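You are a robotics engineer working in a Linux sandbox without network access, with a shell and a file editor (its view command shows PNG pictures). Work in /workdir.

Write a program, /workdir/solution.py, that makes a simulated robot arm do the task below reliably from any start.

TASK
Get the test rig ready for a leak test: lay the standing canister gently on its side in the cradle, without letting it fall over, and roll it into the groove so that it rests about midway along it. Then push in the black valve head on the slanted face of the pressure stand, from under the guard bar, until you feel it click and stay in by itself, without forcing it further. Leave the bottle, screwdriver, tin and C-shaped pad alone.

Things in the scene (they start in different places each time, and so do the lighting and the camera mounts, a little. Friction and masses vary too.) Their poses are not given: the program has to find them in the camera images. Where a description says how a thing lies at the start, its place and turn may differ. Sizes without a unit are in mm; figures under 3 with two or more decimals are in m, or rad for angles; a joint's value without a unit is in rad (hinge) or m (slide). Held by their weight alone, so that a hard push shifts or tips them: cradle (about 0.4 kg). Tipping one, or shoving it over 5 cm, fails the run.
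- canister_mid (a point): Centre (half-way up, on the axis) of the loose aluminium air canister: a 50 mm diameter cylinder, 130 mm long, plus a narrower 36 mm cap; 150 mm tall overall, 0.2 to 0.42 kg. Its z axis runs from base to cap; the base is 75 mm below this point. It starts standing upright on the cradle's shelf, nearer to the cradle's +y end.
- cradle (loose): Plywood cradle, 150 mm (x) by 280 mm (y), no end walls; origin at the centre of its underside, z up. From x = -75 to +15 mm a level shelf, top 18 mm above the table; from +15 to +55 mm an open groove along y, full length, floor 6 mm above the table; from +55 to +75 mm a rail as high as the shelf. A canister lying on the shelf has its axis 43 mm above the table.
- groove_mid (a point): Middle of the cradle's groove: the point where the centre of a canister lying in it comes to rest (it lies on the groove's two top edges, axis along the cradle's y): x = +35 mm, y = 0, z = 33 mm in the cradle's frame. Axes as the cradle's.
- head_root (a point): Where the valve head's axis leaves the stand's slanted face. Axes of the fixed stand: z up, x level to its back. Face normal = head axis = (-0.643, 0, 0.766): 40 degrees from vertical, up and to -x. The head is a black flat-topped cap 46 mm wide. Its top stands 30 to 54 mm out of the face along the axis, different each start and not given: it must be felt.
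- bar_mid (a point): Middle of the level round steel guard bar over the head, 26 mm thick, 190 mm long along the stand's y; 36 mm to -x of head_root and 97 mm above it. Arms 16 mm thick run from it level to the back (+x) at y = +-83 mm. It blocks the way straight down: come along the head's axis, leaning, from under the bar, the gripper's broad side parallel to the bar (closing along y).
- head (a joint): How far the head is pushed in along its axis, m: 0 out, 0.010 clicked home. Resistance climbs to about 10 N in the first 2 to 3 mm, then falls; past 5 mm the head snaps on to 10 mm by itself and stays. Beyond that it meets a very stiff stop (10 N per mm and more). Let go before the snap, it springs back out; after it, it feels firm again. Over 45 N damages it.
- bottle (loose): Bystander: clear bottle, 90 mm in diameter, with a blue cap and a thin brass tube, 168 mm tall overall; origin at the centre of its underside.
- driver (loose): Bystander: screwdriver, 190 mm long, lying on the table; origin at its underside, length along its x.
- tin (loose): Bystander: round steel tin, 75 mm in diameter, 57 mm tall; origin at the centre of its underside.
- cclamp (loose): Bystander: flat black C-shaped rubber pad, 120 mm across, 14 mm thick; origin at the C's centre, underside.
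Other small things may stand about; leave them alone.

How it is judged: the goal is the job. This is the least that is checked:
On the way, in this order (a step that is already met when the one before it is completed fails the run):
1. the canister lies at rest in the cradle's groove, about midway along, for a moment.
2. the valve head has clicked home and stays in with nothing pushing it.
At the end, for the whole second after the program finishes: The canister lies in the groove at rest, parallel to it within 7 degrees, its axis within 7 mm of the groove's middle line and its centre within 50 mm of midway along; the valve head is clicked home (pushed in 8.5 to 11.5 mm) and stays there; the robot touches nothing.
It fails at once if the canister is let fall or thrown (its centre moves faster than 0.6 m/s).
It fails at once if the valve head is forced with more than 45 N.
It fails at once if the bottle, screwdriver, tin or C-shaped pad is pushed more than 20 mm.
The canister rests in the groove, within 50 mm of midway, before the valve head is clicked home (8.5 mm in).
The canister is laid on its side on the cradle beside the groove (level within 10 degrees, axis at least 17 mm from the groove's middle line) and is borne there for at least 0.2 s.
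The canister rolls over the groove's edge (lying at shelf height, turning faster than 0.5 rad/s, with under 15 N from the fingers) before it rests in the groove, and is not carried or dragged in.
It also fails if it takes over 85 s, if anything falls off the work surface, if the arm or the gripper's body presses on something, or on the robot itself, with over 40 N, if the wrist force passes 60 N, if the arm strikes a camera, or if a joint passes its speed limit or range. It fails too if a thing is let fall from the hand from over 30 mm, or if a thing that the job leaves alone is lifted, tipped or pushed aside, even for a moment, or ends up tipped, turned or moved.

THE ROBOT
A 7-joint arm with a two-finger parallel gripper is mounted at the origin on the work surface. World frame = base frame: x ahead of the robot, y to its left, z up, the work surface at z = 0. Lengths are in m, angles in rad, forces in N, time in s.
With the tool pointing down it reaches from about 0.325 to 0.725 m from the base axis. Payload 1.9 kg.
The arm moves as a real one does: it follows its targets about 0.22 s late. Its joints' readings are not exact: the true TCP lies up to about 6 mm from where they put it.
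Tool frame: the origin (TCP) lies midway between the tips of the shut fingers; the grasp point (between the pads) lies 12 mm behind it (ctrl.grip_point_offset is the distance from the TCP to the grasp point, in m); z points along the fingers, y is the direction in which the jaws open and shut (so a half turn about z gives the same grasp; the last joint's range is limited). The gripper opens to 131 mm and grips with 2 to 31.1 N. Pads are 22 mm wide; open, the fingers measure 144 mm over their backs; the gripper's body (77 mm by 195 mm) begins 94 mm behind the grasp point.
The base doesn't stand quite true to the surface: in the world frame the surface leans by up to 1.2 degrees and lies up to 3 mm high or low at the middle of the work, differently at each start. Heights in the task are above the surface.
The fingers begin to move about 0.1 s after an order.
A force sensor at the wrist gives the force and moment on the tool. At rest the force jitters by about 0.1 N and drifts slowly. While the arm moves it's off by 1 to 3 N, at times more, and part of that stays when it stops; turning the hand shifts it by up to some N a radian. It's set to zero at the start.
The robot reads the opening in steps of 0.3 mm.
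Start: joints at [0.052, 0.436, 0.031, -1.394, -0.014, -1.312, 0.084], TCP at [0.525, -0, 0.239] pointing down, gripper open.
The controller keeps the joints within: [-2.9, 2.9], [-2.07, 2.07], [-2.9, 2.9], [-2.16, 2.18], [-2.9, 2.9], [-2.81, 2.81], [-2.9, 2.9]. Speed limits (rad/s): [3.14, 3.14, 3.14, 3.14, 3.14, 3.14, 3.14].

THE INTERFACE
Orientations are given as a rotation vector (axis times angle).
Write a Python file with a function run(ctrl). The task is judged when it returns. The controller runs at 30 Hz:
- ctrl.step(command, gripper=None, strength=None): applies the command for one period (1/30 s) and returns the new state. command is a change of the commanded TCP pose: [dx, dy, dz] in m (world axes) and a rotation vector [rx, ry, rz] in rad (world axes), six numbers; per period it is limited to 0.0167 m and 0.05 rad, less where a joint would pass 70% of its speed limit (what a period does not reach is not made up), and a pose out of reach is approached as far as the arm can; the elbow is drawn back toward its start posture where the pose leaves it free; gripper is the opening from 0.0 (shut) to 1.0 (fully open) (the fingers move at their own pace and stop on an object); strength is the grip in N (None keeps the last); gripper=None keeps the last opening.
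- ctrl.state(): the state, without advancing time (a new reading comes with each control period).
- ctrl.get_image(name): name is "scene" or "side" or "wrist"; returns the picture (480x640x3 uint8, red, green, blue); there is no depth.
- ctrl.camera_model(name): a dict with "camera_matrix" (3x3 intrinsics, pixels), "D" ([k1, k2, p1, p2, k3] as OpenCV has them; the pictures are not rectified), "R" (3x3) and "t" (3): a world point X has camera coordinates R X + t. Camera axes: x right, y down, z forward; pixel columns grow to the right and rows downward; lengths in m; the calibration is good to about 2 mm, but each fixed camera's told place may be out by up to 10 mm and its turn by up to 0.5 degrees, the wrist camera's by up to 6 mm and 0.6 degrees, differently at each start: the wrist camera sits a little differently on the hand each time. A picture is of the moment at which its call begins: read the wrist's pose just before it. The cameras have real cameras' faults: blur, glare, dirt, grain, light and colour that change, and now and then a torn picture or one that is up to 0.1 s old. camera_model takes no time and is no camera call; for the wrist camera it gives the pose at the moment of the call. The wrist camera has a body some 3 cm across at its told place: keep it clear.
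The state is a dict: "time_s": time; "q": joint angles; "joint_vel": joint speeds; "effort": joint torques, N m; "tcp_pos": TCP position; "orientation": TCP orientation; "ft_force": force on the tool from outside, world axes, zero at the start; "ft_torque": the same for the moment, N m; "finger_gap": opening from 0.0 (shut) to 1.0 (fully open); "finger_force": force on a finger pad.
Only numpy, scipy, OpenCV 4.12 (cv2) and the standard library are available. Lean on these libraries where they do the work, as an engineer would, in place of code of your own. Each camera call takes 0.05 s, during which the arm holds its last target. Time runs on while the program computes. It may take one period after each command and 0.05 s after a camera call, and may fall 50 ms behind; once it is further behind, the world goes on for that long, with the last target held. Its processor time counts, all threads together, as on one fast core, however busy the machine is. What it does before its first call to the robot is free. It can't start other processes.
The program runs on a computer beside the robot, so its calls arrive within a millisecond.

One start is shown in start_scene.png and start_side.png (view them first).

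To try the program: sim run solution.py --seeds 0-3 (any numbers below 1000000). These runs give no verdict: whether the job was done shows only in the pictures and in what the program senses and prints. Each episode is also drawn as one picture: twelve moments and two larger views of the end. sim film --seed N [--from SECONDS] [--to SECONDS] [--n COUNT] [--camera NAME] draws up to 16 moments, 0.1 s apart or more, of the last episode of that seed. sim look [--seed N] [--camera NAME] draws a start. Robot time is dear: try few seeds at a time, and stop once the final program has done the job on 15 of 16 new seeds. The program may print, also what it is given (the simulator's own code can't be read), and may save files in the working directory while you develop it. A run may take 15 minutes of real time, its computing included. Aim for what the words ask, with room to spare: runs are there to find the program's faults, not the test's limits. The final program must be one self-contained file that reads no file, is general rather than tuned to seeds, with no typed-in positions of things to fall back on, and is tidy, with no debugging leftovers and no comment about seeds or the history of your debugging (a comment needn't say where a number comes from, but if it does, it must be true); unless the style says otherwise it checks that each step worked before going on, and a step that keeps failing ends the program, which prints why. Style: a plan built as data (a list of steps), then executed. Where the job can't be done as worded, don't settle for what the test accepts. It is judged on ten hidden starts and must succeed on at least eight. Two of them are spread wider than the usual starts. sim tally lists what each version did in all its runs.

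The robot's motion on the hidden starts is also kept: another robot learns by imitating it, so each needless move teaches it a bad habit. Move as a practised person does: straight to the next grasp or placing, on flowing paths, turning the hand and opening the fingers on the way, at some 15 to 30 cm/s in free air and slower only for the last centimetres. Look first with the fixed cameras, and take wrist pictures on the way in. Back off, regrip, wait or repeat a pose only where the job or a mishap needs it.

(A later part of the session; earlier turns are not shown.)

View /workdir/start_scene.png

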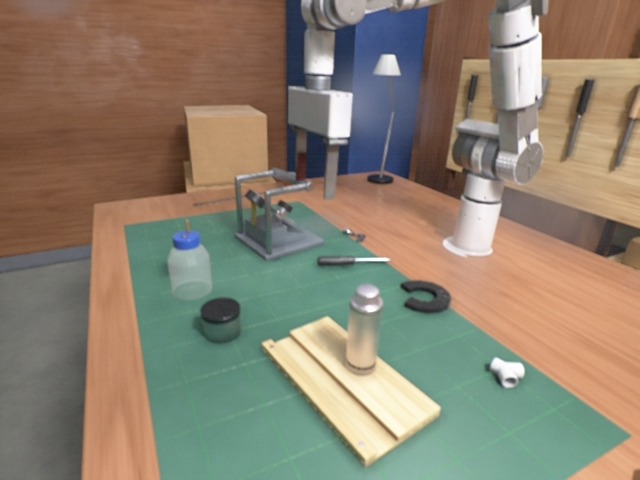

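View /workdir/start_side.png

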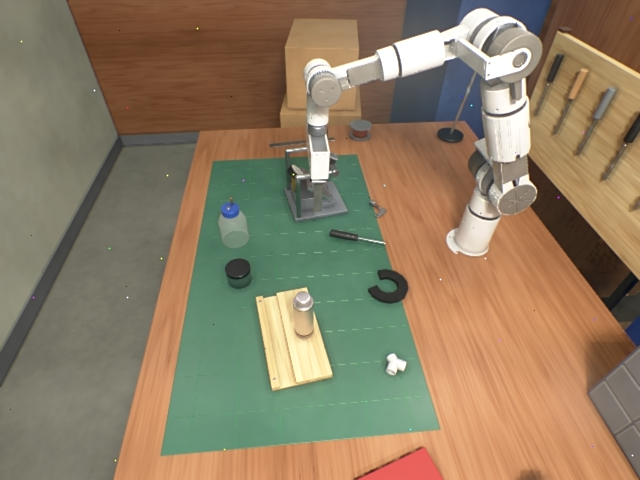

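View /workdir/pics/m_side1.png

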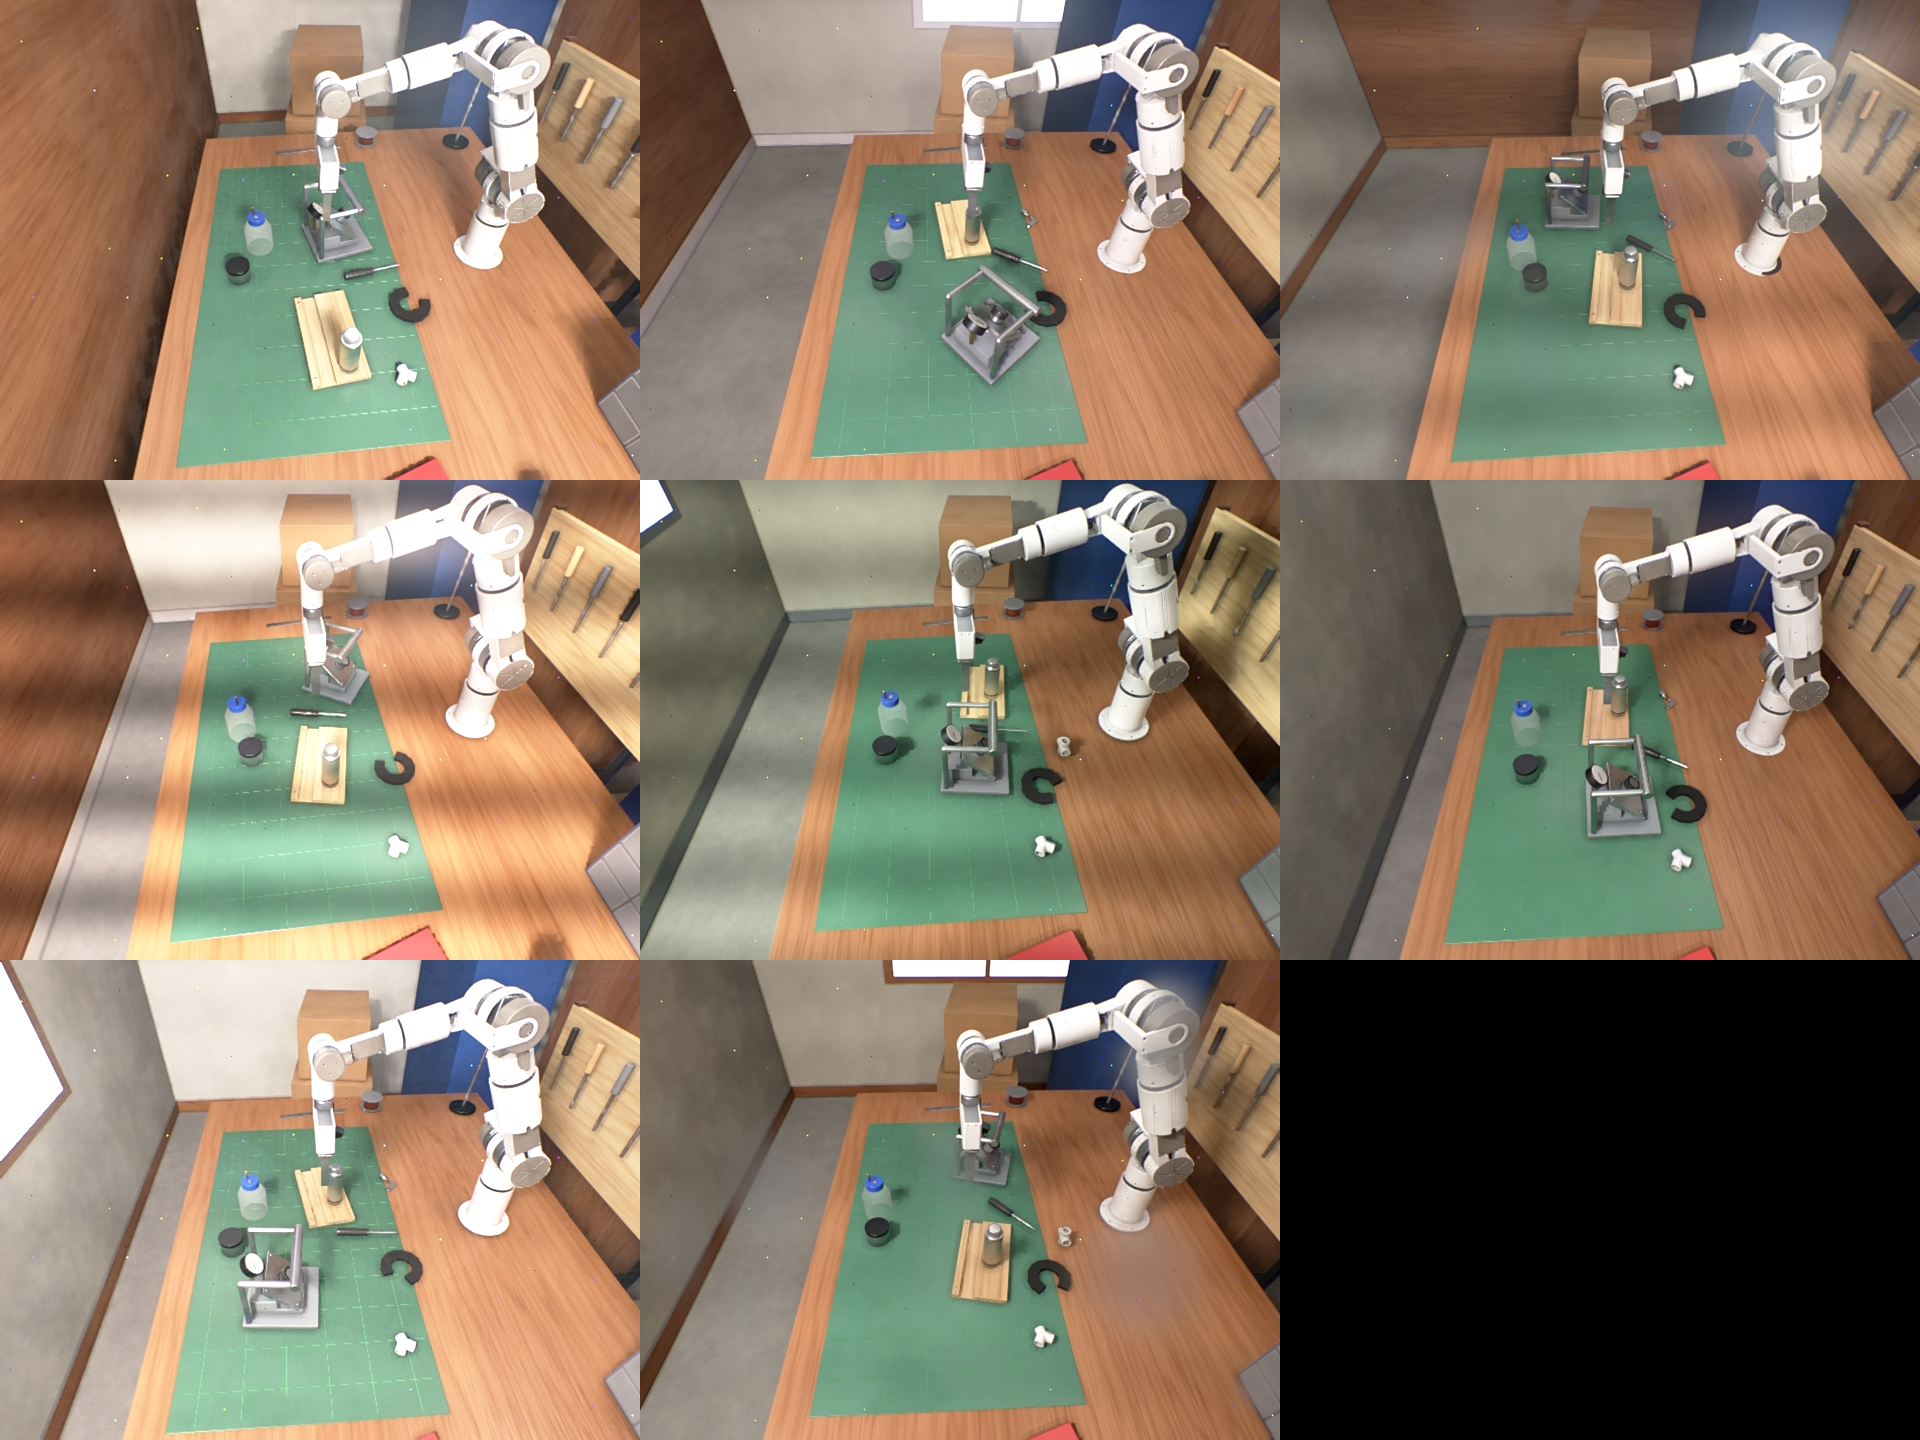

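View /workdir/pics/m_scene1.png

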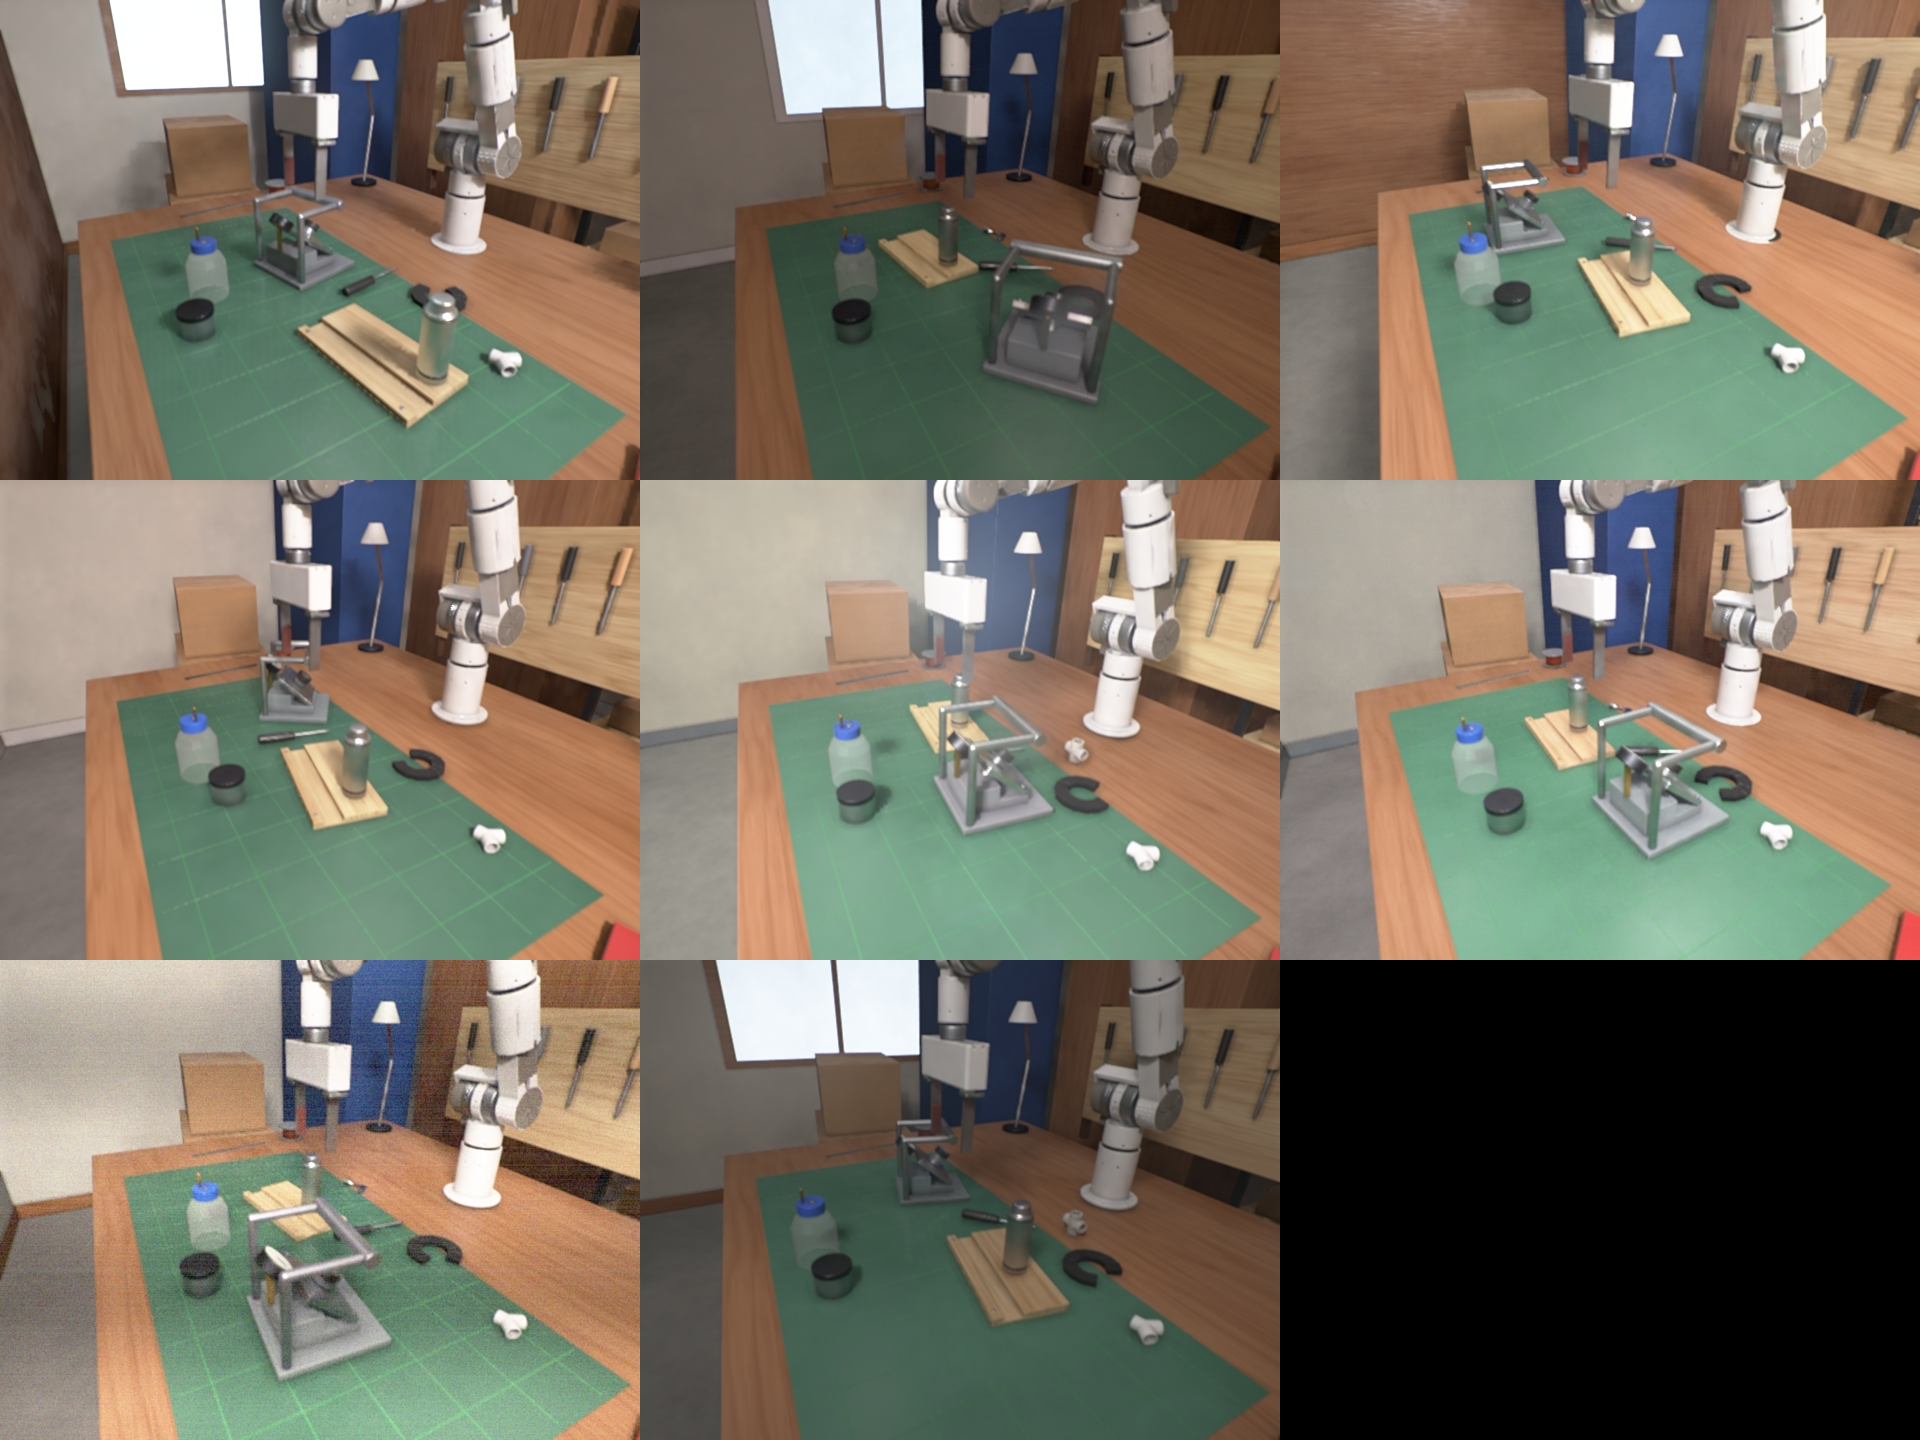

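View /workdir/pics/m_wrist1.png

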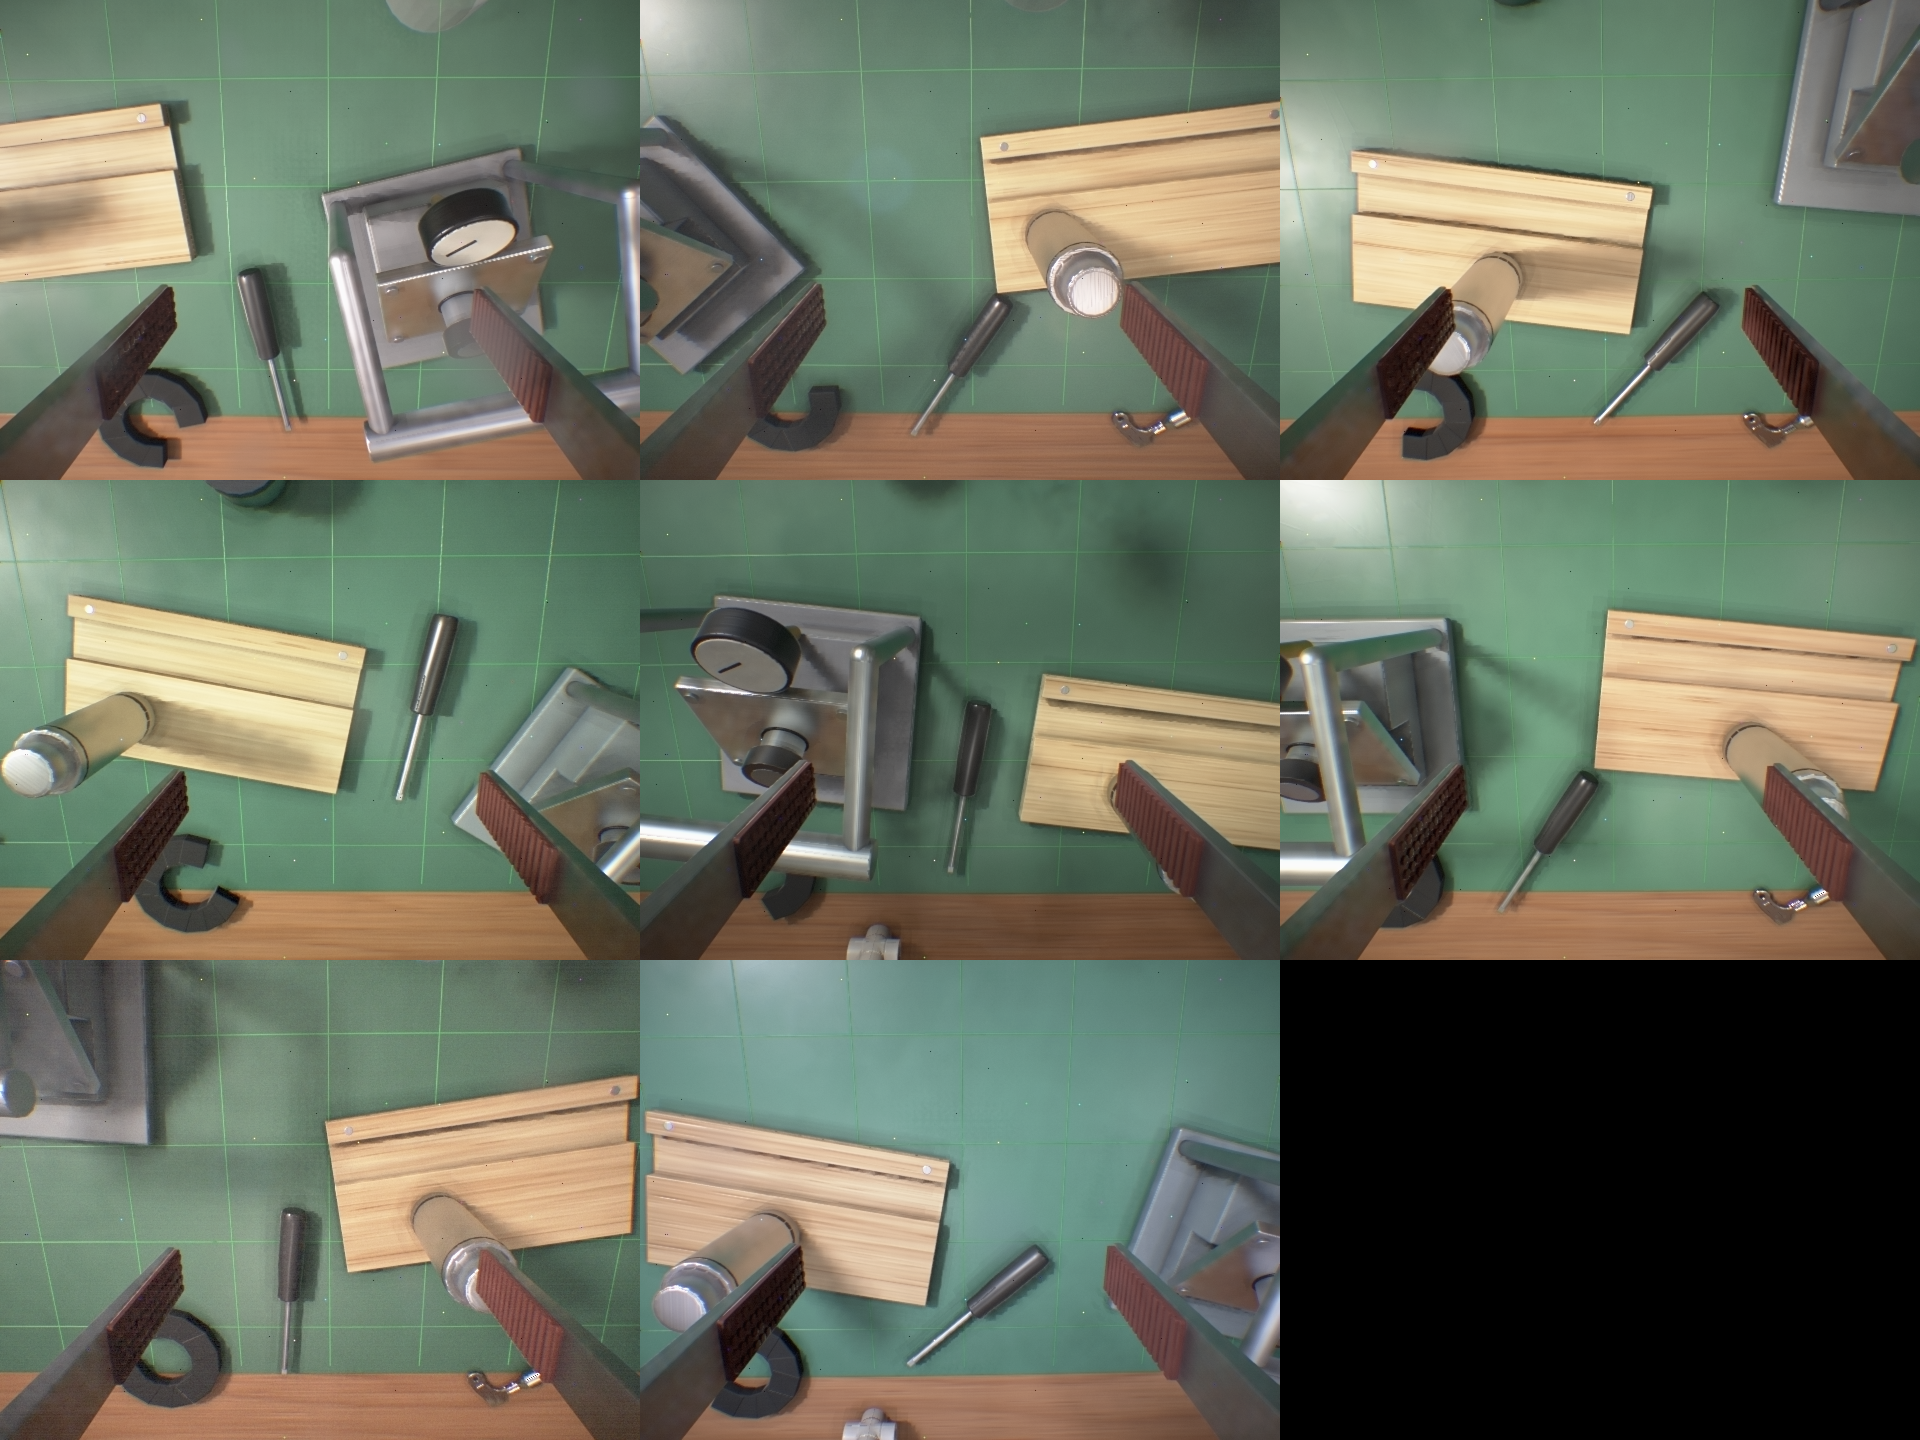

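```bash
cd /workdir; cat > survey.py <<'E'
import numpy as np, pickle
from scipy.spatial.transform import Rotation as Ro, Slerp
def run(ctrl):
    s=ctrl.state(); p=np.array(s['tcp_pos']); R=Ro.from_rotvec(s['orientation']); log=[]; shots=[]
    D=Ro.from_rotvec([np.pi,0,0])
    def go(p1,R1,T,g=None):
        nonlocal p,R
        p0=p.copy(); sl=Slerp([0,1],Ro.concatenate([R,R1])); n=int(T*30)
        for i in range(n+18):
            u=min(1,(i+1)/n); u=u*u*(3-2*u)
            pn=p0+(np.array(p1)-p0)*u; Rn=sl(u)
            s=ctrl.step(np.r_[pn-p,(Rn*R.inv()).as_rotvec()],gripper=g); p,R=pn,Rn
            log.append(dict(s,cp=p,cr=R.as_rotvec()))
        m=ctrl.camera_model('wrist'); shots.append(dict(model=m,state=ctrl.state(),img=ctrl.get_image('wrist'),side=ctrl.get_image('side'),scene=ctrl.get_image('scene')))
        print(np.round(s['q'],2),np.round(s['tcp_pos']-p,4),np.round(s['ft_force'],2))
    E=lambda z,y,x=0: Ro.from_euler('xyz',[x,y,z],degrees=True)*D
    go([.52,-.13,.30],E(0,0),1)
    go([.42,-.13,.27],E(-10,-40),1.5,0.)
    go([.45,-.28,.28],E(0,-15,25),1.5,1.)
    go([.55,.0,.28],E(0,0,-30),2)
    go([.53,.18,.28],E(-90,-45),2.5)
    go([.53,.18,.28],E(-90,30),2)
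    pickle.dump(dict(log=log,shots=shots),open('/workdir/data/survey.pkl','wb'))
E
sim run survey.py --seeds 2; python3 -c "
import pickle,cv2,numpy as np
d=pickle.load(open('data/survey.pkl','rb'))['shots']
ims=[s['img'][...,::-1] for s in d]+[d[i]['scene'][...,::-1] for i in (1,4,5)]
cv2.imwrite('pics/t.png',np.vstack([np.hstack(ims[i*3:i*3+3]) for i in range(3)]))"
```

View /workdir/pics/t.png

```text
seed 2: ran (16.3 s)
  peaks (forces smoothed over 0.04 s; joint_speed as a share of its limit): {'wrist_N': 0.54, 'joint_speed': 0.66}
  printed:
    [-0.19  0.44  0.03 -1.21 -0.01 -1.49 -0.16] [ 0.0027 -0.0008  0.0019] [ 0.23  0.07 -0.04]
    [ 0.56 -0.12 -0.66 -2.16 -0.26 -0.41  0.25] [ 0.0056 -0.0013  0.0044] [-0.42 -0.14  1.03]
    [-0.63  0.56 -0.23 -1.17  0.57 -1.58 -0.93] [0.0025 0.0071 0.0014] [-0.08  0.08 -0.12]
    [ 0.47  0.63 -0.15 -1.2  -0.43 -1.52  0.4 ] [0.0022 0.0067 0.0018] [ 0.05 -0.37 -0.03]
    [ 0.79  0.98 -0.26 -0.72 -0.42 -1.93  2.12] [0.0025 0.0072 0.0017] [-0.16 -0.25  0.22]
    [ 0.03  0.47  0.09 -1.28  0.49 -1.4   1.59] [0.0022 0.0072 0.0017] [-0.5  -0.4  -0.45]
seed 2 drawn, picture: /workdir/pics/film_18_2.png
1 run
```

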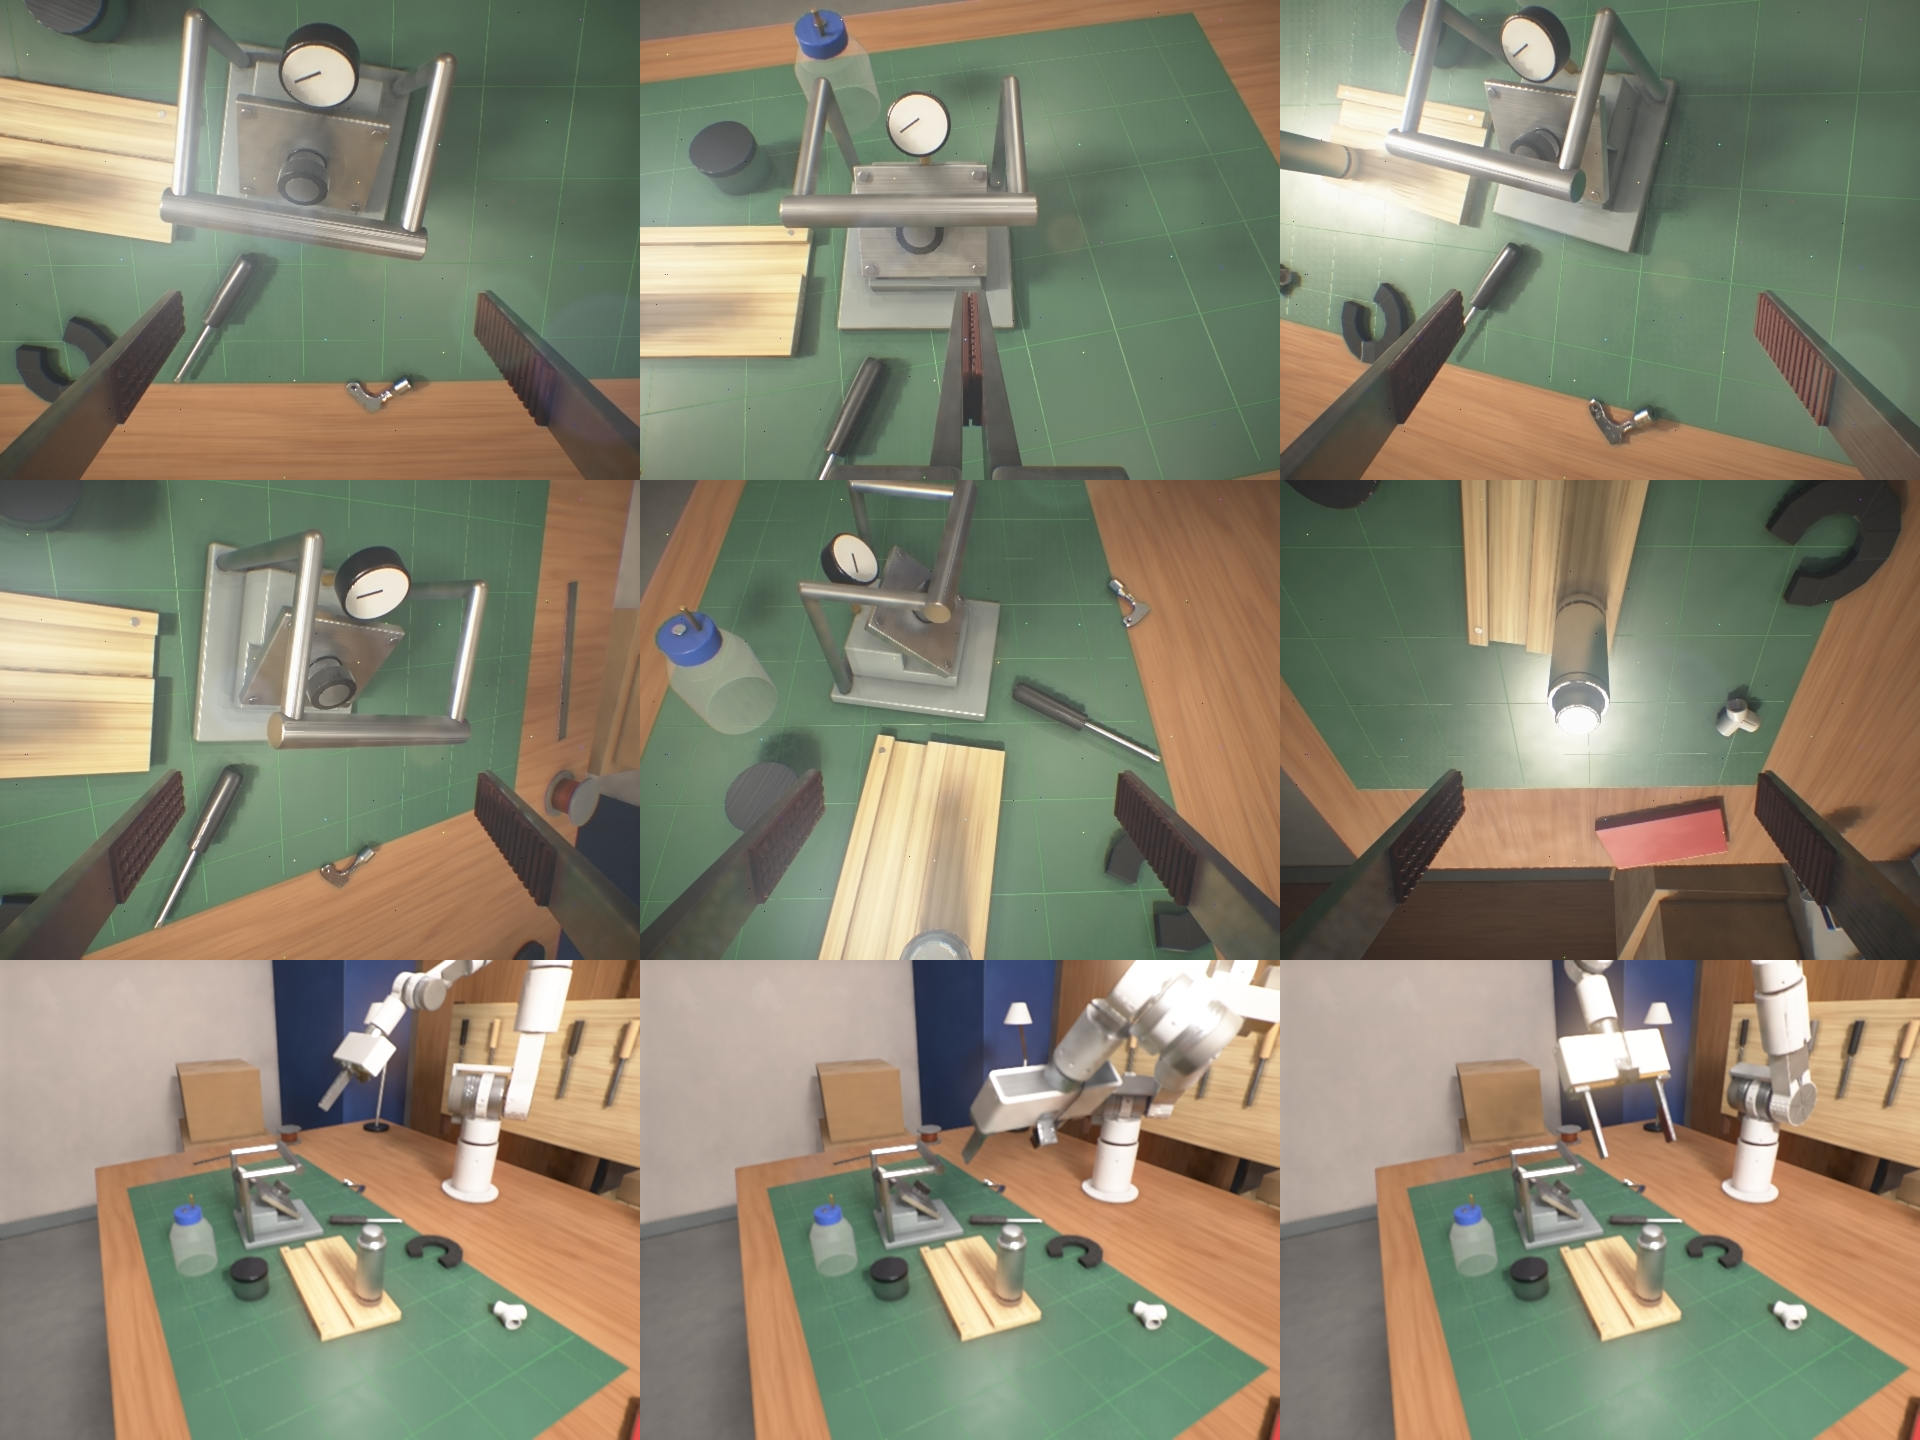

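```bash
cd /workdir; cat > kin.py <<'E'
import pickle,numpy as np
from scipy.spatial.transform import Rotation as Ro
from scipy.optimize import least_squares
np.set_printoptions(precision=4,suppress=True,linewidth=150)
L=pickle.load(open('data/survey.pkl','rb'))['log']
q=np.array([l['q'] for l in L]);P=np.array([l['tcp_pos'] for l in L]);R=Ro.from_rotvec([l['orientation'] for l in L])
import itertools
best=[]
for sg in itertools.product([1,-1],repeat=7):
    r=Ro.identity(len(q[::10]))
    for i in range(7):
        ax=np.eye(3)[2 if i%2==0 else 1]*sg[i]; r=r*Ro.from_rotvec(q[::10,i:i+1]*ax)
    e=r.inv()*R[::10]; m=e.mean(); best.append(((e*m.inv()).magnitude().mean(),sg,m.as_rotvec()))
best.sort(key=lambda b:b[0]); print(best[:2]); sg=best[0][1]
r=Ro.identity(len(q)); A=[np.tile(np.eye(3),(len(q),1,1))]
for i in range(7):
    ax=np.eye(3)[2 if i%2==0 else 1]*sg[i]; r=r*Ro.from_rotvec(q[:,i:i+1]*ax); A.append(r.as_matrix())
A=np.concatenate(A,2).reshape(-1,24); x=np.linalg.lstsq(A,P.ravel(),rcond=1e-6)[0]; print(x.reshape(8,3),np.abs(A@x-P.ravel()).max())
cp=np.array([l['cp'] for l in L]);F=np.array([l['ft_force'] for l in L])
for i in range(0,50,2): print(round(L[i]['time_s'],3),cp[i],P[i],F[i])
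print(np.abs(F).max(0))
print([round(l['finger_gap'],2) for l in L[48:90]])
for s in pickle.load(open('data/survey.pkl','rb'))['shots']:
    m=s['model'];Rt=Ro.from_rotvec(s['state']['orientation']); c=-m['R'].T@m['t']
    print(Rt.inv().apply(c-s['state']['tcp_pos']),(Rt.inv()*Ro.from_matrix(m['R'].T)).as_rotvec())
E
python3 kin.py
```

```text
[(np.float64(6.081569674256882e-16), (1, 1, 1, -1, 1, -1, 1), array([ 0.    , -0.    ,  3.1416])), (np.float64(0.35760362489794545), (1, 1, -1, -1, 1, -1, 1), array([ 0.0663,  0.2611, -2.799 ]))]
[[-0.      0.      0.1409]
 [-0.      0.0415  0.1409]
 [ 0.      0.0415  0.2131]
 [-0.     -0.0372  0.2131]
 [-0.     -0.0372  0.1763]
 [ 0.     -0.0233  0.1763]
 [ 0.     -0.0233  0.1693]
 [-0.      0.      0.1693]] 9.43689570931383e-16
0.033 [0.5224 0.0008 0.2364] [0.5223 0.0012 0.2362] [-0.1397 -0.1228  0.0325]
0.1 [ 0.5223 -0.0024  0.238 ] [0.5224 0.0012 0.2363] [ 0.0592 -0.0239 -0.271 ]
0.167 [ 0.5222 -0.0085  0.241 ] [0.5224 0.0012 0.2364] [-0.2916  0.5    -0.2048]
0.233 [ 0.522  -0.0168  0.245 ] [ 0.5228 -0.0004  0.2376] [-0.003   0.504  -0.1518]
0.3 [ 0.5218 -0.0271  0.25  ] [ 0.5234 -0.0047  0.2402] [-0.4673  0.3573 -0.6633]
0.367 [ 0.5216 -0.0387  0.2557] [ 0.5238 -0.0112  0.2436] [-0.8493  0.0107 -1.0214]
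0.433 [ 0.5214 -0.0513  0.2618] [ 0.5241 -0.0196  0.2477] [-0.4714 -0.4111 -1.7125]
0.5 [ 0.5212 -0.0644  0.2681] [ 0.5243 -0.0296  0.2526] [ 0.1561 -0.3345 -0.3174]
0.567 [ 0.5209 -0.0774  0.2745] [ 0.5243 -0.0409  0.2581] [ 0.5456  1.5216 -0.0416]
0.633 [ 0.5207 -0.09    0.2806] [ 0.5242 -0.0528  0.2638] [-1.326   1.3831 -0.2953]
0.7 [ 0.5205 -0.1016  0.2862] [ 0.524  -0.0652  0.2698] [1.5464 0.5611 0.5493]
0.767 [ 0.5203 -0.1119  0.2912] [ 0.5238 -0.0777  0.2761] [ 0.3846 -1.302  -0.8481]
0.833 [ 0.5202 -0.1203  0.2953] [ 0.5236 -0.0898  0.2825] [ 0.1463 -0.8641  0.6235]
0.9 [ 0.5201 -0.1263  0.2982] [ 0.5233 -0.101   0.2879] [ 0.9358 -1.3969  0.5375]
0.967 [ 0.52   -0.1296  0.2998] [ 0.5229 -0.111   0.2925] [-0.5756 -0.216   2.1388]
1.033 [ 0.52 -0.13  0.3 ] [ 0.5227 -0.1191  0.2962] [ 0.2087 -0.5635  0.7644]
1.1 [ 0.52 -0.13  0.3 ] [ 0.5226 -0.1242  0.2986] [ 0.1006 -0.7098  0.5924]
1.167 [ 0.52 -0.13  0.3 ] [ 0.5226 -0.1271  0.3   ] [-0.296  -0.7582  0.3611]
1.233 [ 0.52 -0.13  0.3 ] [ 0.5226 -0.1286  0.3009] [-0.3608 -0.3084  0.3884]
1.3 [ 0.52 -0.13  0.3 ] [ 0.5226 -0.1295  0.3014] [ 0.0915 -0.3251 -0.0316]
1.367 [ 0.52 -0.13  0.3 ] [ 0.5226 -0.13    0.3018] [-0.111  -0.1236 -0.2833]
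1.433 [ 0.52 -0.13  0.3 ] [ 0.5227 -0.1303  0.3019] [ 0.4253 -0.0184 -0.3394]
1.5 [ 0.52 -0.13  0.3 ] [ 0.5227 -0.1306  0.302 ] [ 0.391  -0.1962 -0.2693]
1.567 [ 0.52 -0.13  0.3 ] [ 0.5227 -0.1307  0.3019] [ 0.076   0.1368 -0.059 ]
1.783 [ 0.5199 -0.13    0.3   ] [ 0.5228 -0.1311  0.3019] [ 0.0755  0.0819 -0.233 ]
[2.327  2.1781 3.0342]
[1.0, 1.0, 1.0, 0.98, 0.94, 0.9, 0.85, 0.8, 0.74, 0.69, 0.63, 0.58, 0.52, 0.47, 0.42, 0.36, 0.31, 0.25, 0.2, 0.14, 0.09, 0.04, 0.02, 0.01, 0.0, 0.0, 0.0, 0.0, 0.0, 0.0, 0.0, 0.0, 0.0, 0.0, 0.0, 0.0, 0.0, 0.0, 0.0, 0.0, 0.0, 0.0]
[ 0.0773 -0.0021 -0.1782] [-0.2086 -0.2091  1.5612]
[ 0.0773 -0.0022 -0.1782] [-0.2086 -0.209   1.5613]
[ 0.0773 -0.0022 -0.1782] [-0.2086 -0.209   1.5612]
[ 0.0773 -0.0021 -0.1782] [-0.2086 -0.209   1.5613]
[ 0.0773 -0.0021 -0.1782] [-0.2086 -0.209   1.5613]
[ 0.0773 -0.0022 -0.1782] [-0.2086 -0.209   1.5612]
```

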